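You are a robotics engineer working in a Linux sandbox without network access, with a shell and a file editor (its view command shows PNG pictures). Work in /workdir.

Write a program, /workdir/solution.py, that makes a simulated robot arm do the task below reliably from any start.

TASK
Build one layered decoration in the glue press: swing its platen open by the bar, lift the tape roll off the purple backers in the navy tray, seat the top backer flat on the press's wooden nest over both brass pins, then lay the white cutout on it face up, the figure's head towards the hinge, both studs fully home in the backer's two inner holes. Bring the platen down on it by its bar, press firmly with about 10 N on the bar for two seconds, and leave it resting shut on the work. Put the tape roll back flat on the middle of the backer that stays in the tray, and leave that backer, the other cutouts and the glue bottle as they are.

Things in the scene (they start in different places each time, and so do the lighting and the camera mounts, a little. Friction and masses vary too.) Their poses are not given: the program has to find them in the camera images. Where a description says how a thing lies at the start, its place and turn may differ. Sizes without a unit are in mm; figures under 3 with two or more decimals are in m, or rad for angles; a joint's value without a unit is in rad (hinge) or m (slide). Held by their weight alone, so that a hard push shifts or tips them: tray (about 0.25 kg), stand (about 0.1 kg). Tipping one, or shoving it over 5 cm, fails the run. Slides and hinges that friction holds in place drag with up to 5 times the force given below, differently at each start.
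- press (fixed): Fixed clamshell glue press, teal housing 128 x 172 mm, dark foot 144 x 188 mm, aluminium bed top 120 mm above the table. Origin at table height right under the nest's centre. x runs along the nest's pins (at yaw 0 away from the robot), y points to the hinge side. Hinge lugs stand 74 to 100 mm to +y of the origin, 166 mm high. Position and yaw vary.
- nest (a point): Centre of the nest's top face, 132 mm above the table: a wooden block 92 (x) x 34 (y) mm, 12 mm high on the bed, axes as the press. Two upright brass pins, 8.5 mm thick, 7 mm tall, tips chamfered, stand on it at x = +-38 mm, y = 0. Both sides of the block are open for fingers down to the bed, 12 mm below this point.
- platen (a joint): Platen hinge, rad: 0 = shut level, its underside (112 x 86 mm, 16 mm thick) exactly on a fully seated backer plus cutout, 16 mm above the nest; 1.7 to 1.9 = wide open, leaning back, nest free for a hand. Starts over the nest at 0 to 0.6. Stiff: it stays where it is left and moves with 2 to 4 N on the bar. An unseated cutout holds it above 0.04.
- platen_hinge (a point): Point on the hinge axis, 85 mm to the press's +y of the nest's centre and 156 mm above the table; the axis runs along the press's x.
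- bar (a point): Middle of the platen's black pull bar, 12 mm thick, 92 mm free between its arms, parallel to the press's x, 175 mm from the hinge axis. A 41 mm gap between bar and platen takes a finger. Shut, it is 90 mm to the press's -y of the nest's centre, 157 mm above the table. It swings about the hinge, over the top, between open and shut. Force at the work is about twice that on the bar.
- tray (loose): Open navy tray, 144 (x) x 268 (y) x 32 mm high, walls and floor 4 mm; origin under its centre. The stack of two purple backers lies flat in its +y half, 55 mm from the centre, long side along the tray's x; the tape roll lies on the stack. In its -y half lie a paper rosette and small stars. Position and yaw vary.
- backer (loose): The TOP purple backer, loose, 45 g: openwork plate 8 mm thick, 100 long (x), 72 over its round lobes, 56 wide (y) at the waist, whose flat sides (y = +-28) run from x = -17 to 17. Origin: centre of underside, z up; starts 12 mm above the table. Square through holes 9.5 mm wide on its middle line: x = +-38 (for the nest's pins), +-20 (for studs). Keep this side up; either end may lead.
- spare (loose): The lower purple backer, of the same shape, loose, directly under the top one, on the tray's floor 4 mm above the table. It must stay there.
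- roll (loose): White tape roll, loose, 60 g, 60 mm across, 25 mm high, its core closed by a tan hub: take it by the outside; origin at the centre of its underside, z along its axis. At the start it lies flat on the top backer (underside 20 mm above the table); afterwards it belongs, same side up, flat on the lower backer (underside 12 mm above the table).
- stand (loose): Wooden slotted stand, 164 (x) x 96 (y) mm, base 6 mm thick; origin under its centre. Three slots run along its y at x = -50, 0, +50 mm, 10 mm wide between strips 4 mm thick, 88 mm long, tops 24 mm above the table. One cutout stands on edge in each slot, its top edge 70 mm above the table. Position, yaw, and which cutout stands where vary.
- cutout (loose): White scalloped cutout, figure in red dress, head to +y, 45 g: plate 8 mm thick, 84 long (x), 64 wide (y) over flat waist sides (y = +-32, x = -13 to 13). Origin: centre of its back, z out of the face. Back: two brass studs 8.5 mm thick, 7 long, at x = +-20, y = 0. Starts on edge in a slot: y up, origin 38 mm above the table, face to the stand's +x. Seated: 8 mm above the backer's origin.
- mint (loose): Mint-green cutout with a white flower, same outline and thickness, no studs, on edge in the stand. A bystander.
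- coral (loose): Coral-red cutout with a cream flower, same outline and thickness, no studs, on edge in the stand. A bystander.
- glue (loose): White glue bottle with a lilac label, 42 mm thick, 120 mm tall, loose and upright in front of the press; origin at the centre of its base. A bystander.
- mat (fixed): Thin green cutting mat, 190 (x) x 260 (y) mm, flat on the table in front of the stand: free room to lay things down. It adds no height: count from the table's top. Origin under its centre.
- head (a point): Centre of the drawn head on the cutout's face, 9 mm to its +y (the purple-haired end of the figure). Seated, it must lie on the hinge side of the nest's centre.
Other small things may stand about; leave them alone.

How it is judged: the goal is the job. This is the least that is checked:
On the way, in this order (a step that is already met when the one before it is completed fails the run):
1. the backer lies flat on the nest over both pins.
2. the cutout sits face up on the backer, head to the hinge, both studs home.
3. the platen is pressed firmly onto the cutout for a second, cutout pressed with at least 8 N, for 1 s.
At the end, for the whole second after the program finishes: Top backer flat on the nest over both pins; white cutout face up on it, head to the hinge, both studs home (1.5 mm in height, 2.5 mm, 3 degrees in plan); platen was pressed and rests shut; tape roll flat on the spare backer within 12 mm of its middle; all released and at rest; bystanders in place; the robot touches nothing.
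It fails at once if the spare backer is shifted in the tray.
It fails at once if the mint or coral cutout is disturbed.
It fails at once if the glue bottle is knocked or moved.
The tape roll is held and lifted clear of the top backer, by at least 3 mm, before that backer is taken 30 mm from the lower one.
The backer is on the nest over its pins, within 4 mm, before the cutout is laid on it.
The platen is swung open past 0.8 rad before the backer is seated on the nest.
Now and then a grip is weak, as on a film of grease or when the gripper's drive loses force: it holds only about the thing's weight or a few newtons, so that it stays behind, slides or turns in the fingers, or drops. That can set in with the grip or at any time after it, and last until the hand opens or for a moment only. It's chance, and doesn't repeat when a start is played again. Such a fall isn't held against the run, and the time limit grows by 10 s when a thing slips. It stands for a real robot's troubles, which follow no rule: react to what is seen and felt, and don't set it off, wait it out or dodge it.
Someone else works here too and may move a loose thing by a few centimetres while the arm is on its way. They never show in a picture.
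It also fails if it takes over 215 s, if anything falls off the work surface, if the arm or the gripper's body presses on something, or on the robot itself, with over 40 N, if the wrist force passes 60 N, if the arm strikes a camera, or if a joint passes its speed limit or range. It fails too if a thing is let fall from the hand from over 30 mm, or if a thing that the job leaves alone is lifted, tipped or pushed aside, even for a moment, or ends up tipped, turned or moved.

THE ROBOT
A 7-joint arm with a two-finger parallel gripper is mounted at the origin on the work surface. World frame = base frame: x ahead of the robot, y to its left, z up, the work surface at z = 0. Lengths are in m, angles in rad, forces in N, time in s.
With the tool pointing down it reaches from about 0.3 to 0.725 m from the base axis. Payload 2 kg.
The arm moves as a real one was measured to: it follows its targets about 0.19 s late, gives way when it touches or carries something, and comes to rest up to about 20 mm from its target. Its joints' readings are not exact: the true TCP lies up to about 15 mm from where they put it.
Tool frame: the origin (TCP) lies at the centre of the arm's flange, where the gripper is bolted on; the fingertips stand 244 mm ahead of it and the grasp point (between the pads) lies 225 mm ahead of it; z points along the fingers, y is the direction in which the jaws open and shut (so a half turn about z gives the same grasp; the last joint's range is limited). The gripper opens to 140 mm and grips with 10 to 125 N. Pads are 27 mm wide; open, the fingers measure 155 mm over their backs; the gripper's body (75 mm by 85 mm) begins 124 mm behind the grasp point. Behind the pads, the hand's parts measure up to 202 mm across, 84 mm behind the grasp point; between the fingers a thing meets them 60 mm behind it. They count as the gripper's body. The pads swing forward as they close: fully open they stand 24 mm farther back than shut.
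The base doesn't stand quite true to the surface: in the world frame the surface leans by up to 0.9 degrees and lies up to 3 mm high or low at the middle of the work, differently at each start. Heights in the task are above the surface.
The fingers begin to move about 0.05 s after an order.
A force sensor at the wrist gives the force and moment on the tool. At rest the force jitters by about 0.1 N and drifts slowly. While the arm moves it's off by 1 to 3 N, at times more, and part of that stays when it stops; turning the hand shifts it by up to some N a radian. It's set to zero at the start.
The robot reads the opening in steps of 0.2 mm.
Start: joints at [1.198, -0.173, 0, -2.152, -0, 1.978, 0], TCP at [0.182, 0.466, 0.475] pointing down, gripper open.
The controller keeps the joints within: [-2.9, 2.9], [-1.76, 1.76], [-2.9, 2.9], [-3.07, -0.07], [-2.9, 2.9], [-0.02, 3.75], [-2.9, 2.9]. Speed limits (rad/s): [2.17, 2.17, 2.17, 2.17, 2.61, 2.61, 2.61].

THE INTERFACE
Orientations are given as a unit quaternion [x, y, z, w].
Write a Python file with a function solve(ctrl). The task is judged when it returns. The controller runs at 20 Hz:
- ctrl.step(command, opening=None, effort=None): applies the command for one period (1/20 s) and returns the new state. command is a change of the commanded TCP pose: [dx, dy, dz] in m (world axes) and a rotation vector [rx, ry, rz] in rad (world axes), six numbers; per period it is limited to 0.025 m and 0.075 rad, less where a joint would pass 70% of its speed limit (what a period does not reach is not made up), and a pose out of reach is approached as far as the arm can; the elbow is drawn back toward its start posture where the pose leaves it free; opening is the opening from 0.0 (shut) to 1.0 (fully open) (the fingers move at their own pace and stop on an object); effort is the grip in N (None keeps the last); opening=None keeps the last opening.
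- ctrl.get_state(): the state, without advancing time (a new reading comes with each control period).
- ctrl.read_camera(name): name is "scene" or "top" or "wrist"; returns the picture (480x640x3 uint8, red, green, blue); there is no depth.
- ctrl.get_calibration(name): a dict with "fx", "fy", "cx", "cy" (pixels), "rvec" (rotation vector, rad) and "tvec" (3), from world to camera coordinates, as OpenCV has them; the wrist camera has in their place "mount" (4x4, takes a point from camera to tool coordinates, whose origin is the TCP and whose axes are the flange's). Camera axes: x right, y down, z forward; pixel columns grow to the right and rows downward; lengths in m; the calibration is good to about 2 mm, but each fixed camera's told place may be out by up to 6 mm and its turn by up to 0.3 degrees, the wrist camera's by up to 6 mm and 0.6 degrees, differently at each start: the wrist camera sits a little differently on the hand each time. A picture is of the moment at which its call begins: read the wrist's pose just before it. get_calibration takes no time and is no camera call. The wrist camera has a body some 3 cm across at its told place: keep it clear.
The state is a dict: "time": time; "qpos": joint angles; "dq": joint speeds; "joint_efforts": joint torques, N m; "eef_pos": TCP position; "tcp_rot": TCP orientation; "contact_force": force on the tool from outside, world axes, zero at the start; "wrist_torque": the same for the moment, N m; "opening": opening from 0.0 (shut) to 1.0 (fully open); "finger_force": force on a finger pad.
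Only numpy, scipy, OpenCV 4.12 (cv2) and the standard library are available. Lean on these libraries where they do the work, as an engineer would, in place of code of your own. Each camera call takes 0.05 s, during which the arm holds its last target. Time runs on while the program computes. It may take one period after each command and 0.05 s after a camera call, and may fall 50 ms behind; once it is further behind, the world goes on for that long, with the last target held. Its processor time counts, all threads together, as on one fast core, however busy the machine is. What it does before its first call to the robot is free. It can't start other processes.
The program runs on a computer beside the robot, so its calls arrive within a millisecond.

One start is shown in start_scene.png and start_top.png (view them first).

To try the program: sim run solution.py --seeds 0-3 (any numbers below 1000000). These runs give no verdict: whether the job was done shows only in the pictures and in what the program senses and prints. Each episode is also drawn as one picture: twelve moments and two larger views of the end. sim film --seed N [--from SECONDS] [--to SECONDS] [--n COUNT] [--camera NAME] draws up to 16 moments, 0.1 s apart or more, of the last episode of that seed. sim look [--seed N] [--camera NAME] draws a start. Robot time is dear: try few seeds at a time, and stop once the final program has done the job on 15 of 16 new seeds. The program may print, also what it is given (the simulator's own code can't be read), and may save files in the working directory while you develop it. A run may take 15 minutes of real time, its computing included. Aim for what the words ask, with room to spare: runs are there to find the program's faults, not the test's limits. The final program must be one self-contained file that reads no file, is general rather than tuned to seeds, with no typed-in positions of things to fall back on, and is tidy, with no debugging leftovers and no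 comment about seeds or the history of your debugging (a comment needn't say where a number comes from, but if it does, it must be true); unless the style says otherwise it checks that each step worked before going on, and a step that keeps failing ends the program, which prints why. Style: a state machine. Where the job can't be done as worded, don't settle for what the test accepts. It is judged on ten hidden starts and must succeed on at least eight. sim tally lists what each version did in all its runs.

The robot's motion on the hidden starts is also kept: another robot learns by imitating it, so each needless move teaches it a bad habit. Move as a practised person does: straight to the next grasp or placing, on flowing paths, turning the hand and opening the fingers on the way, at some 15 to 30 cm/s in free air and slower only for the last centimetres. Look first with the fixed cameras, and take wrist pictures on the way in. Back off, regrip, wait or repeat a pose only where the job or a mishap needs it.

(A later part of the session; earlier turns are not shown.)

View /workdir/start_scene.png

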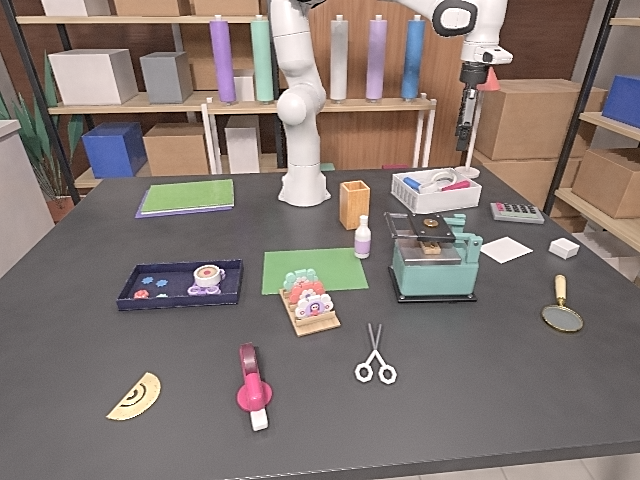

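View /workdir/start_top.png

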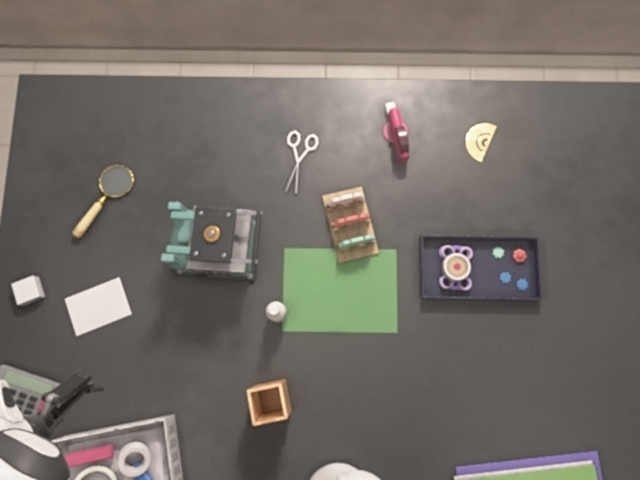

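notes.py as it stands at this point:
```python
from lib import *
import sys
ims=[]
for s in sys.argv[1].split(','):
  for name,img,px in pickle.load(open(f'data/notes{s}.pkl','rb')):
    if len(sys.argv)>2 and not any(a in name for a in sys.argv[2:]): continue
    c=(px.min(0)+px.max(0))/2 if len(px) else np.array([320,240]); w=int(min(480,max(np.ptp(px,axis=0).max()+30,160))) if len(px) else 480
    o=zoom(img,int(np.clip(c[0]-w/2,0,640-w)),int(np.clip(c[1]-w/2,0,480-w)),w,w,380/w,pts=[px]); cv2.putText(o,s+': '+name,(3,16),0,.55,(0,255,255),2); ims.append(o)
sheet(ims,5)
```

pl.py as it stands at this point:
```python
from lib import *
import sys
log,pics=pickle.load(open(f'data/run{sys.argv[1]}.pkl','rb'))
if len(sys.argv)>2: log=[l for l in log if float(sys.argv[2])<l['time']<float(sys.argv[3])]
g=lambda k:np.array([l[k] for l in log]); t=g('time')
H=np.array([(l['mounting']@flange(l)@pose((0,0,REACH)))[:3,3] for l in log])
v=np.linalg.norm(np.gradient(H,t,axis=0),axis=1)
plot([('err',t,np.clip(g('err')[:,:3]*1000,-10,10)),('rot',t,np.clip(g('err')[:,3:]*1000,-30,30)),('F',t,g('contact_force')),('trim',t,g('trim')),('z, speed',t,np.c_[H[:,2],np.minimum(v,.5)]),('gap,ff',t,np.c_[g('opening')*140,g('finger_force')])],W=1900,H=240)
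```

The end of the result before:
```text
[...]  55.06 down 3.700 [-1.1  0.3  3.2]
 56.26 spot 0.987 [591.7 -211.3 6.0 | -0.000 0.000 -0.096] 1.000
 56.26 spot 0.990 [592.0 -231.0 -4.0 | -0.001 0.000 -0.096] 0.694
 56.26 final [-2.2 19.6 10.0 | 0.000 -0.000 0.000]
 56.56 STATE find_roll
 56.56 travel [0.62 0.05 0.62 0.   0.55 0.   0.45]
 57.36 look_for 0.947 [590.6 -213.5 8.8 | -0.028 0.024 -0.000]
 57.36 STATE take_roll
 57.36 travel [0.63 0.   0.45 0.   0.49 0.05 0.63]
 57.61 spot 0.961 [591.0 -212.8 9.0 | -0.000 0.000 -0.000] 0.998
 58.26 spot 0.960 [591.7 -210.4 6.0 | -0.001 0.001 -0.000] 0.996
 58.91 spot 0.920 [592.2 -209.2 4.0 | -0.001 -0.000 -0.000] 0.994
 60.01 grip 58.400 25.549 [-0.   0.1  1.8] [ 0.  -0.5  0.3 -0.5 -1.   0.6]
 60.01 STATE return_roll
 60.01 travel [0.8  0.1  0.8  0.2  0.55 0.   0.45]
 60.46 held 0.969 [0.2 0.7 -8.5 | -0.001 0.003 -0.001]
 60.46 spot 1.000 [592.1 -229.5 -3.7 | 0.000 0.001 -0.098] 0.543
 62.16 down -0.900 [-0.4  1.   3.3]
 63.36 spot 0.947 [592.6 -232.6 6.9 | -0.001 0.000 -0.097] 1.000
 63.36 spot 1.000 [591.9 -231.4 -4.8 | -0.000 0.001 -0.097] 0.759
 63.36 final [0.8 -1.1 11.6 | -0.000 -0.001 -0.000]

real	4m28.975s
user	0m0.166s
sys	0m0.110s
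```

```bash
cd /workdir; sed -n '12,70p' data/log1.txt; python3 notes.py 0 standing lying 37.7 38.3 53.4 16.5 60.5 49.1; cp pics/a.png pics/b.png; python3 notes.py 1 standing 26. 27. ; python3 pl.py 0
```

View /workdir/pics/b.png

View /workdir/pics/a.png

View /workdir/pics/p.png

```text
  1.89 align 0.929 [ 0.014 -0.015  0.011 -0.003 -0.007 -0.018]
  1.89 platen 0.904 [566.8 338.0 128.5 | -0.000 0.002 0.226] 0.405
  2.74 platen 0.866 [566.5 337.9 126.7 | -0.000 -0.002 0.223] 0.411
  3.34 platen 0.826 [565.8 339.2 126.2 | -0.000 -0.000 0.227] 0.409
  4.39 grip 9.600 41.783 [-0.5 -0.   0.3] [ 0.2  0.3  0.2  1.1 -0.9 -0.5]
  6.94 opened 1.796 [-0.3  5.2 10.5  9.8  9.5  9.9  9.4  8.4  8.5  8.2  8.2]
  7.94 nest 0.896 [564.5 336.2 126.3 | 0.000 -0.002 0.222]
  7.99 STATE take_roll
  7.99 travel [2.7  0.   0.45 0.   2.7  0.26 2.7 ]
 10.29 spot 0.966 [552.4 -168.7 22.5 | -0.001 -0.000 -0.000] 0.874
 10.29 spot 1.000 [556.7 -170.0 9.5 | 0.001 0.000 0.003] 0.574
 10.94 spot 0.974 [552.8 -169.1 18.7 | -0.001 0.000 0.003] 1.000
 10.94 spot 0.989 [556.6 -169.0 8.8 | -0.002 0.001 0.006] 0.725
 11.59 spot 0.961 [552.9 -168.2 17.5 | -0.001 0.000 0.006] 1.000
 11.59 spot 0.988 [556.6 -168.0 8.2 | -0.003 0.001 0.006] 0.668
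 12.44 grip 58.400 25.636 [-0.3  0.3  2.2] [ 0.9  0.6 -0.   1.5 -2.2  1.6]
 12.44 STATE park_roll
 12.44 roll place [501.5 10.5 7.9 | -3.140 -0.002 0.007] 0.030
 12.44 travel [1.29 0.04 0.6  0.2  1.09 0.03 0.55]
 14.44 down -3.400 [-1.1 -0.2  3.7]
 15.14 spot 0.947 [502.0 9.4 -2.5 | -0.000 -0.001 0.004] 1.000
 15.14 STATE take_backer
 15.14 travel [1.09 0.03 1.09 0.   1.09 0.   0.45]
 15.84 spot 0.307 [548.6 -163.2 16.0 | 0.000 -0.001 0.007] 0.633
 16.29 spot 1.000 [556.7 -169.4 8.4 | -0.002 0.001 0.004] 0.999
 16.89 spot 0.994 [556.6 -168.8 8.6 | -0.003 -0.000 0.005] 0.942
 17.49 spot 0.993 [556.5 -168.0 8.3 | -0.003 0.001 0.005] 0.875
 18.34 grip 53.400 40.015 [-0.  -0.6  1.5] [ 0.8  0.1  0.2  1.1 -2.7 -0.2]
 18.34 STATE seat_backer
 18.34 travel [2.47 0.17 1.03 0.2  2.27 0.   0.45]
 20.44 held 0.947 [-0.5 0.4 -4.2 | -0.002 -0.004 0.005]
 20.44 nest 0.750 [566.8 339.6 127.0 | -0.001 0.001 0.231]
 21.04 held 0.886 [-0.5 0.4 -4.4 | -0.003 -0.010 0.004]
 21.04 nest 0.831 [565.9 341.1 128.2 | -0.000 -0.000 0.232]
 21.89 down 8.400 [-1.4 -1.1  8.9]
 22.49 held 0.921 [-0.0 0.4 -5.4 | -0.003 -0.012 0.004]
 22.49 nest 0.825 [565.5 341.6 127.9 | 0.000 0.000 0.232]
 23.44 down 7.700 [-1.6 -1.   8.4]
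 24.04 held 0.930 [0.1 0.4 -5.9 | -0.003 -0.016 0.004]
 24.04 nest 0.789 [565.4 341.5 128.2 | -0.000 -0.000 0.233]
 24.89 down 1.100 [-2.5 -1.1  4.6]
 25.59 nest 0.890 [565.4 341.1 128.4 | 0.001 -0.000 0.231]
 25.59 seated 0.956 [-0.1 -0.4 0.7 | -0.008 -0.013 -0.000]
 25.64 STATE draw_cutout
 25.64 travel [1.57 0.03 0.55 0.   1.57 0.09 1.18]
 26.84 spot 0.732 [647.5 34.1 7.6 | -0.000 -0.001 0.244] 0.717
 26.84 standing 0.697 [-54.6 2.5 37.7 | -0.003 -0.012 0.002]
 27.54 spot 0.475 [600.8 22.2 -1.7 | 0.000 -0.000 0.247] 0.510
 27.89 spot 0.438 [593.3 20.7 -2.3 | -0.000 -0.000 0.247] 0.511
 28.24 spot 0.463 [595.0 21.1 -2.7 | 0.000 -0.000 0.247] 0.517
 28.84 STATE find_cutout
 28.84 travel [0.71 0.07 0.71 0.   0.71 0.   0.45]
 29.74 look_for 0.104 [440.8 131.4 123.0 | 0.045 0.051 -1.650]
 29.79 travel [2.55 0.08 2.55 0.   2.55 0.   0.45]
 32.47 look_for 0.452 [114.0 453.0 128.4 | 0.000 0.000 -2.483]
 32.77 STATE find_cutout
 32.77 travel [2.55 0.   0.45 0.   2.55 0.08 2.55]
 35.52 look_for 0.117 [445.2 128.4 131.4 | 0.080 0.169 -1.708]
 35.52 travel [2.55 0.08 2.55 0.   2.55 0.   0.45]
```

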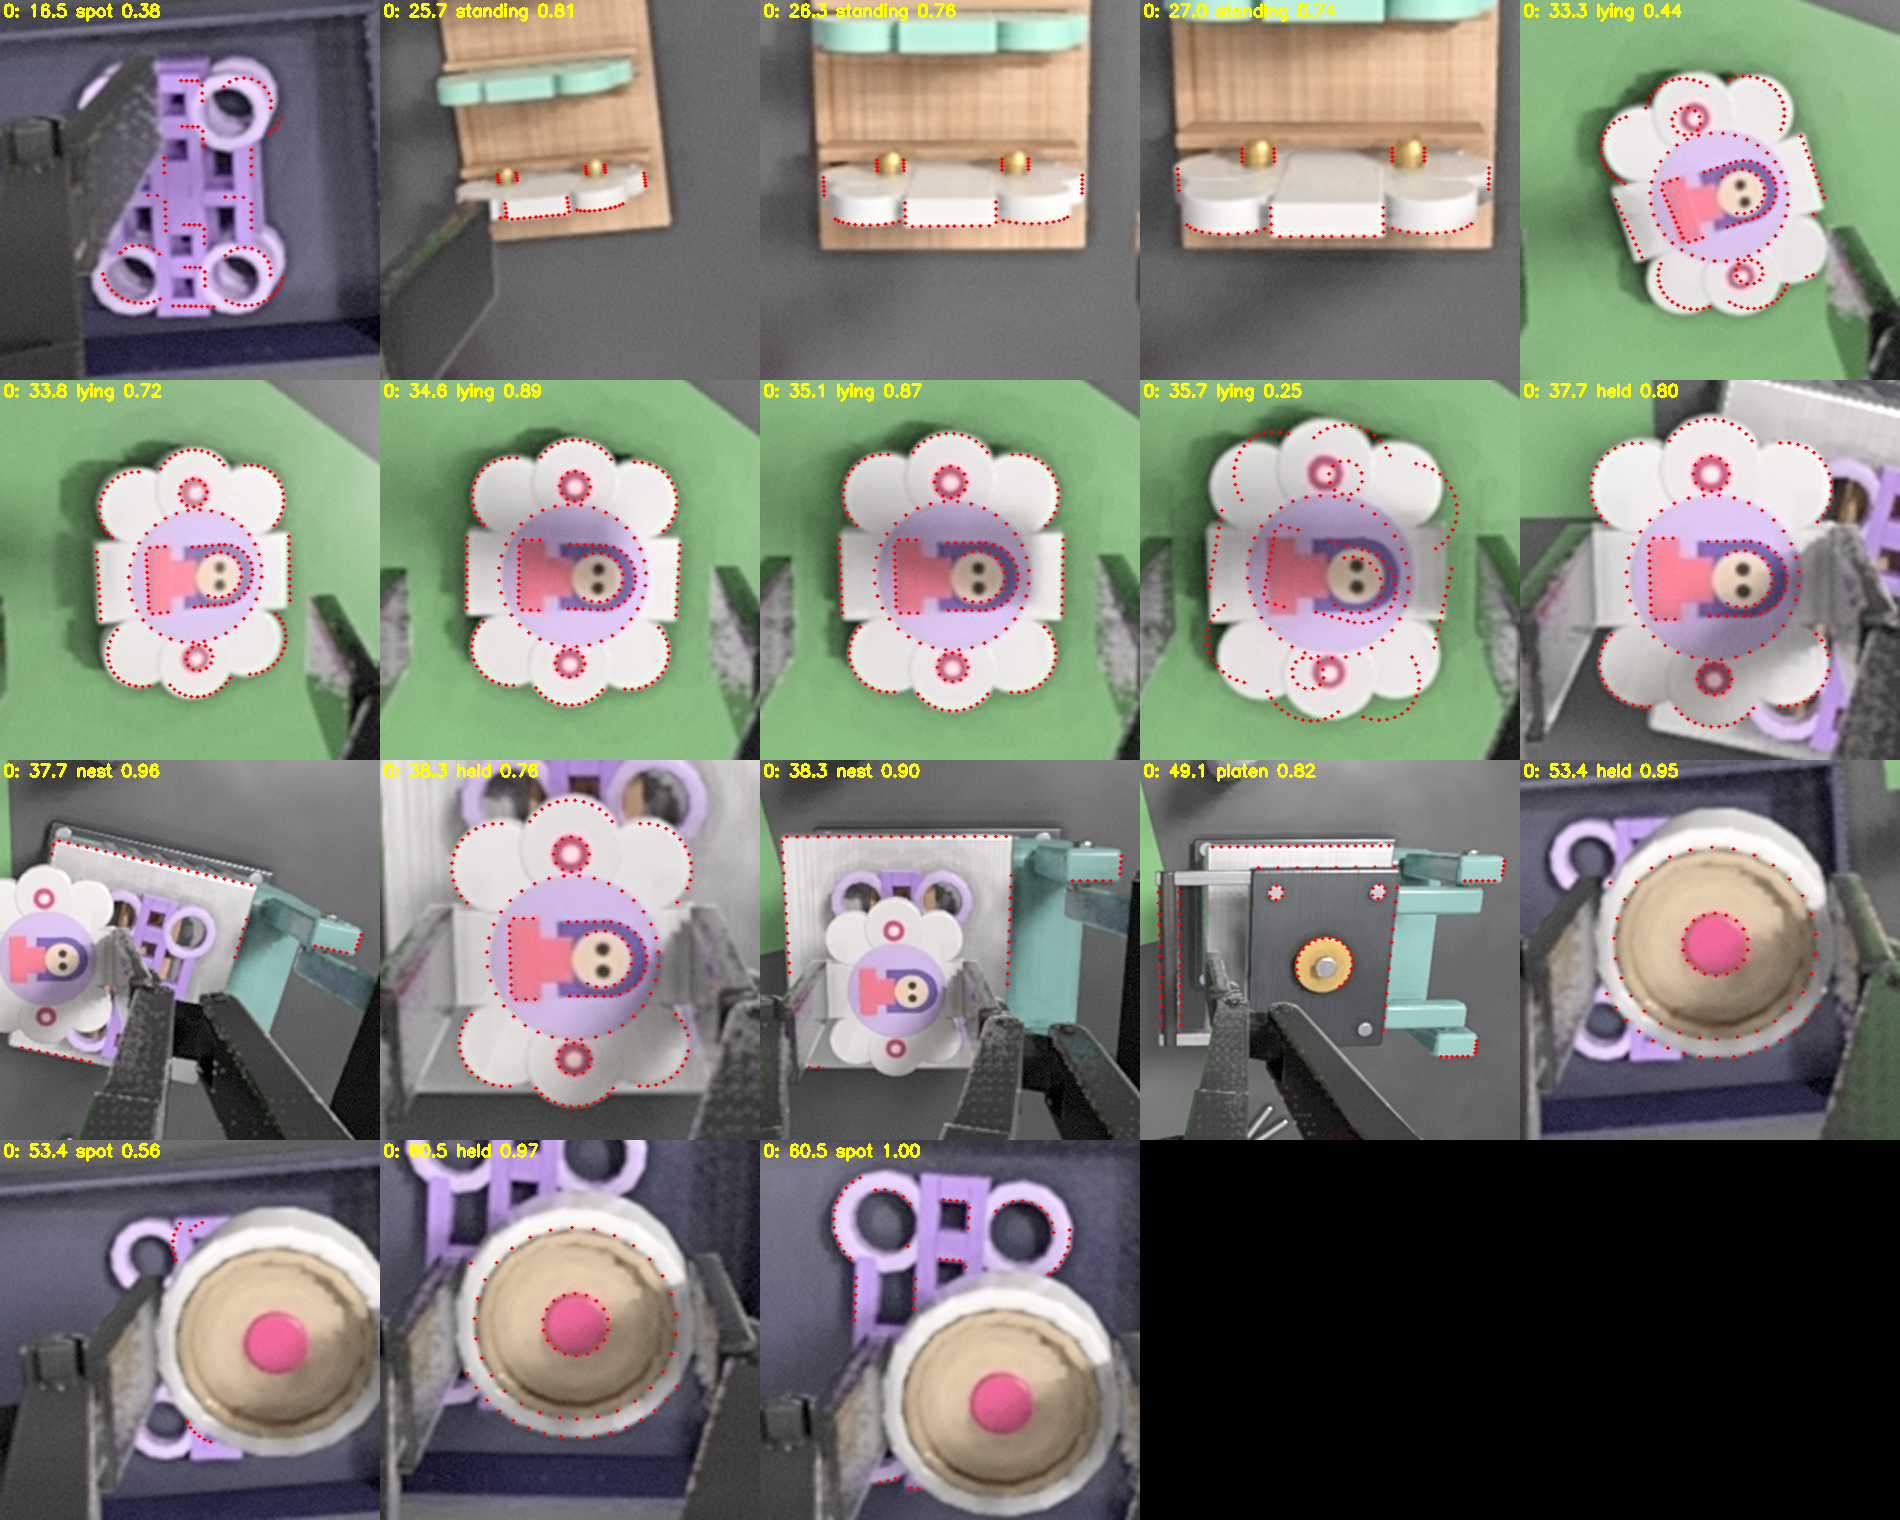

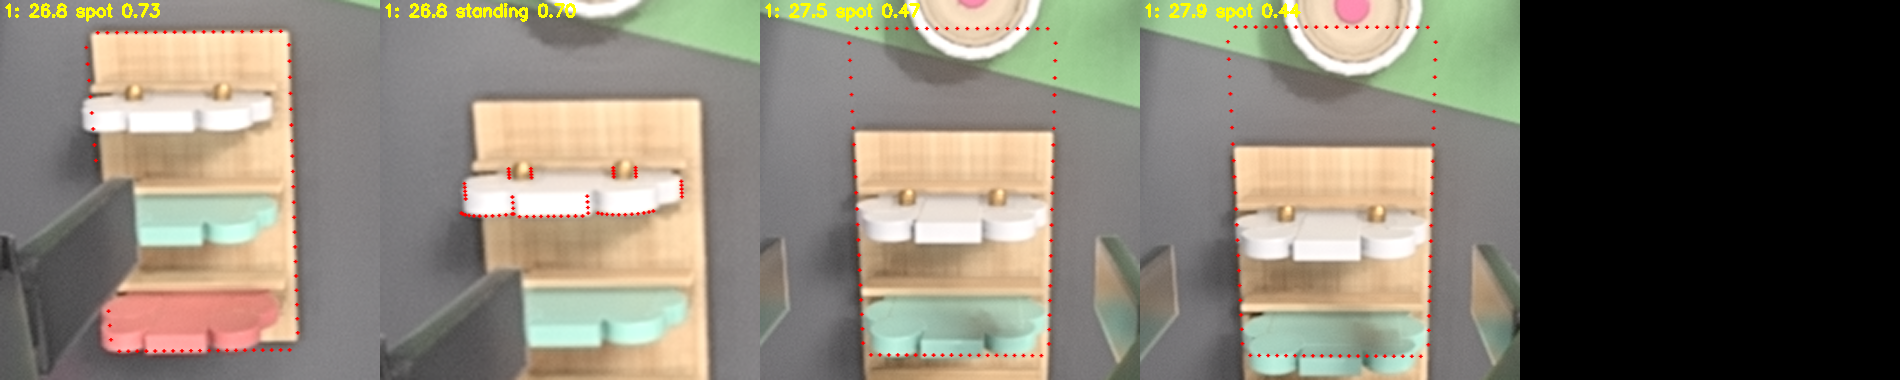

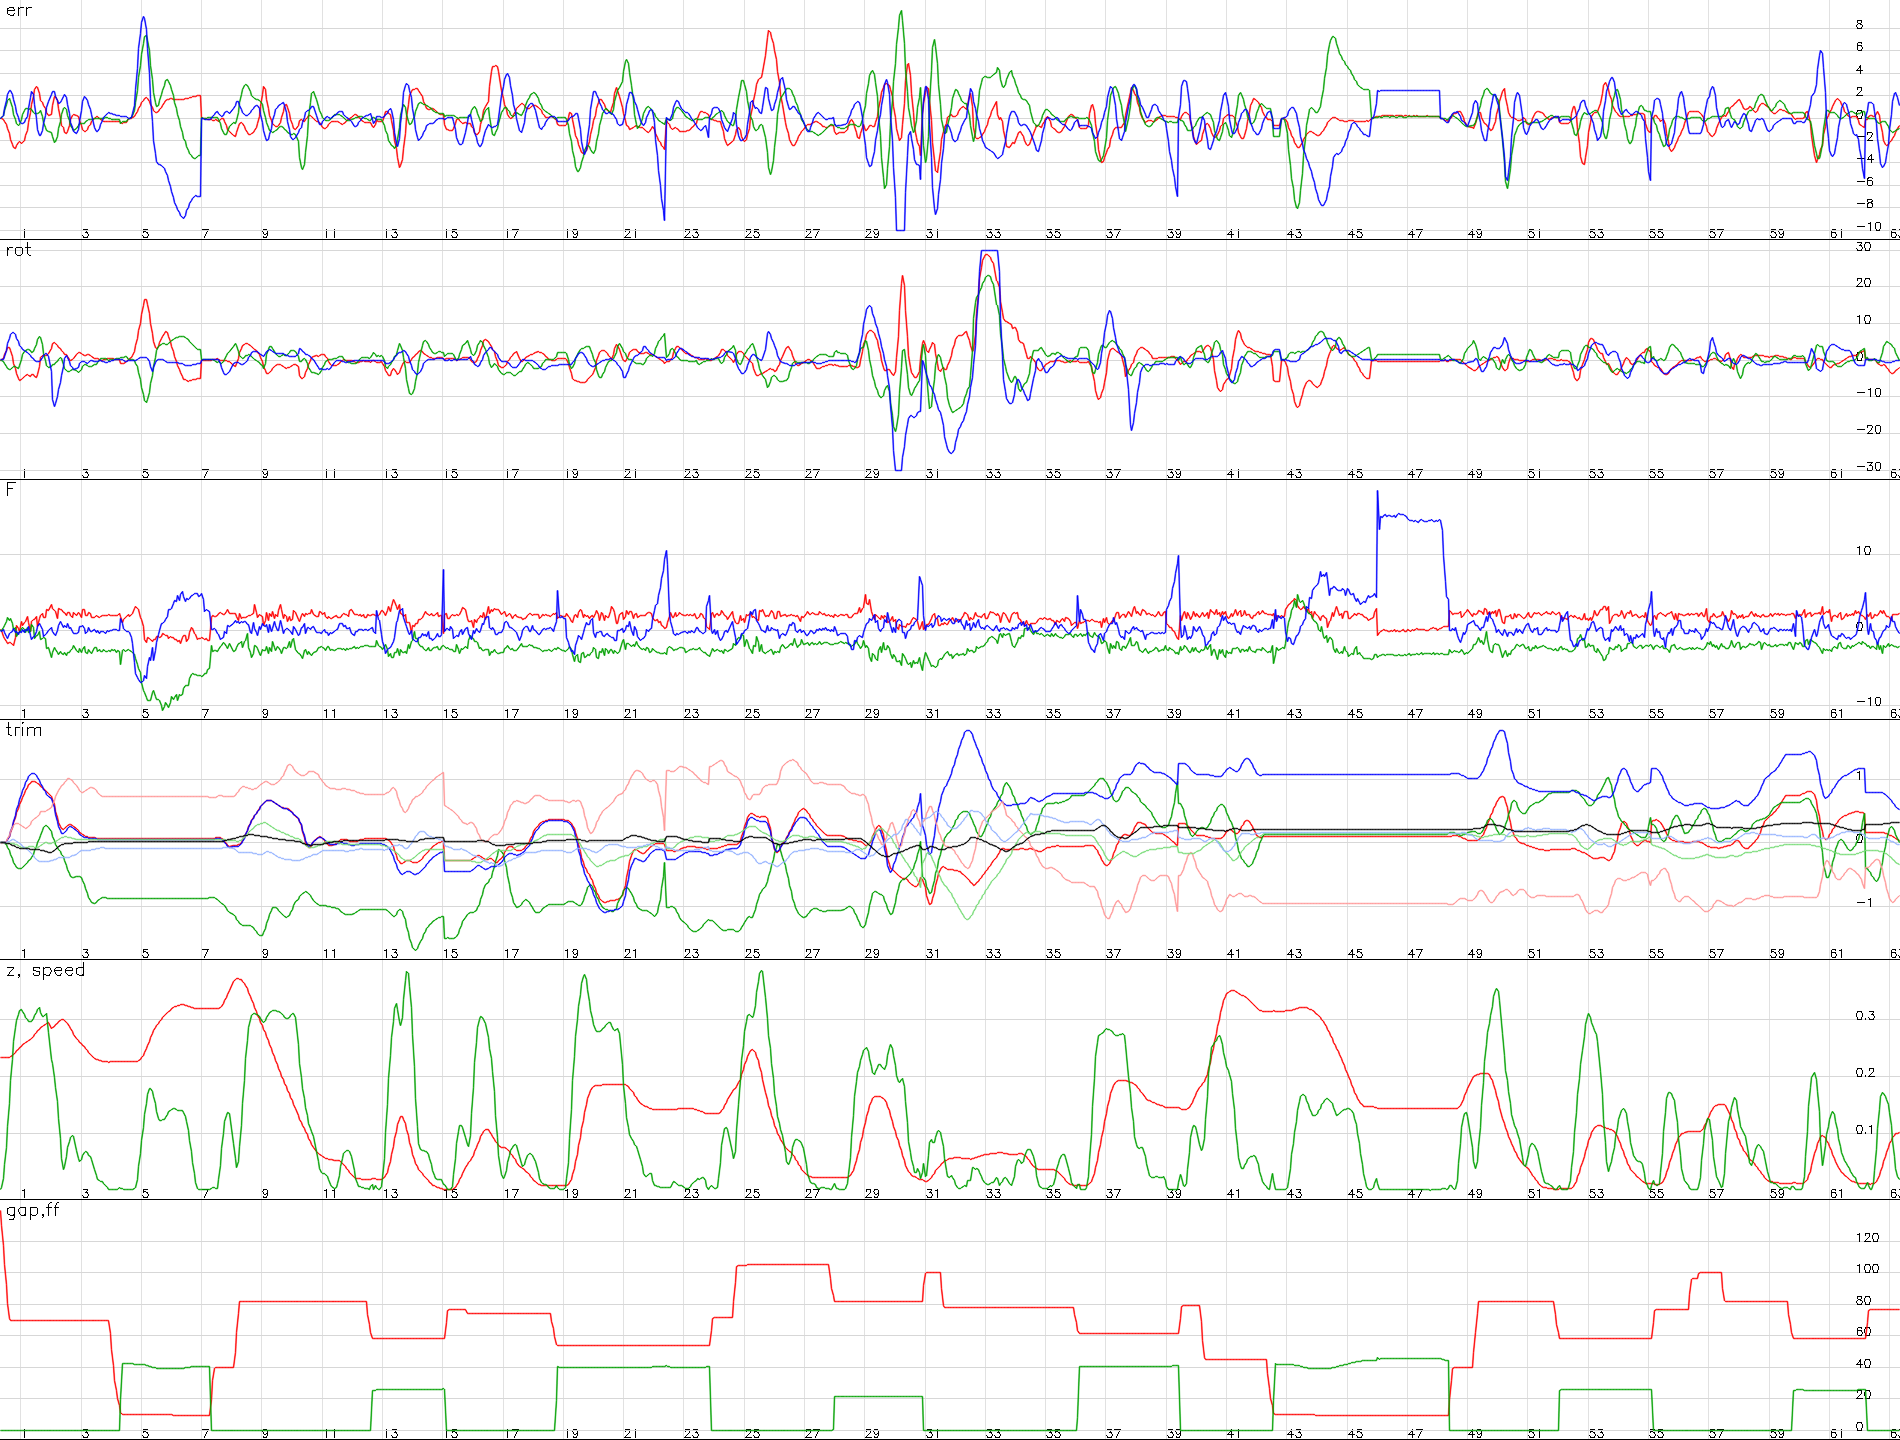

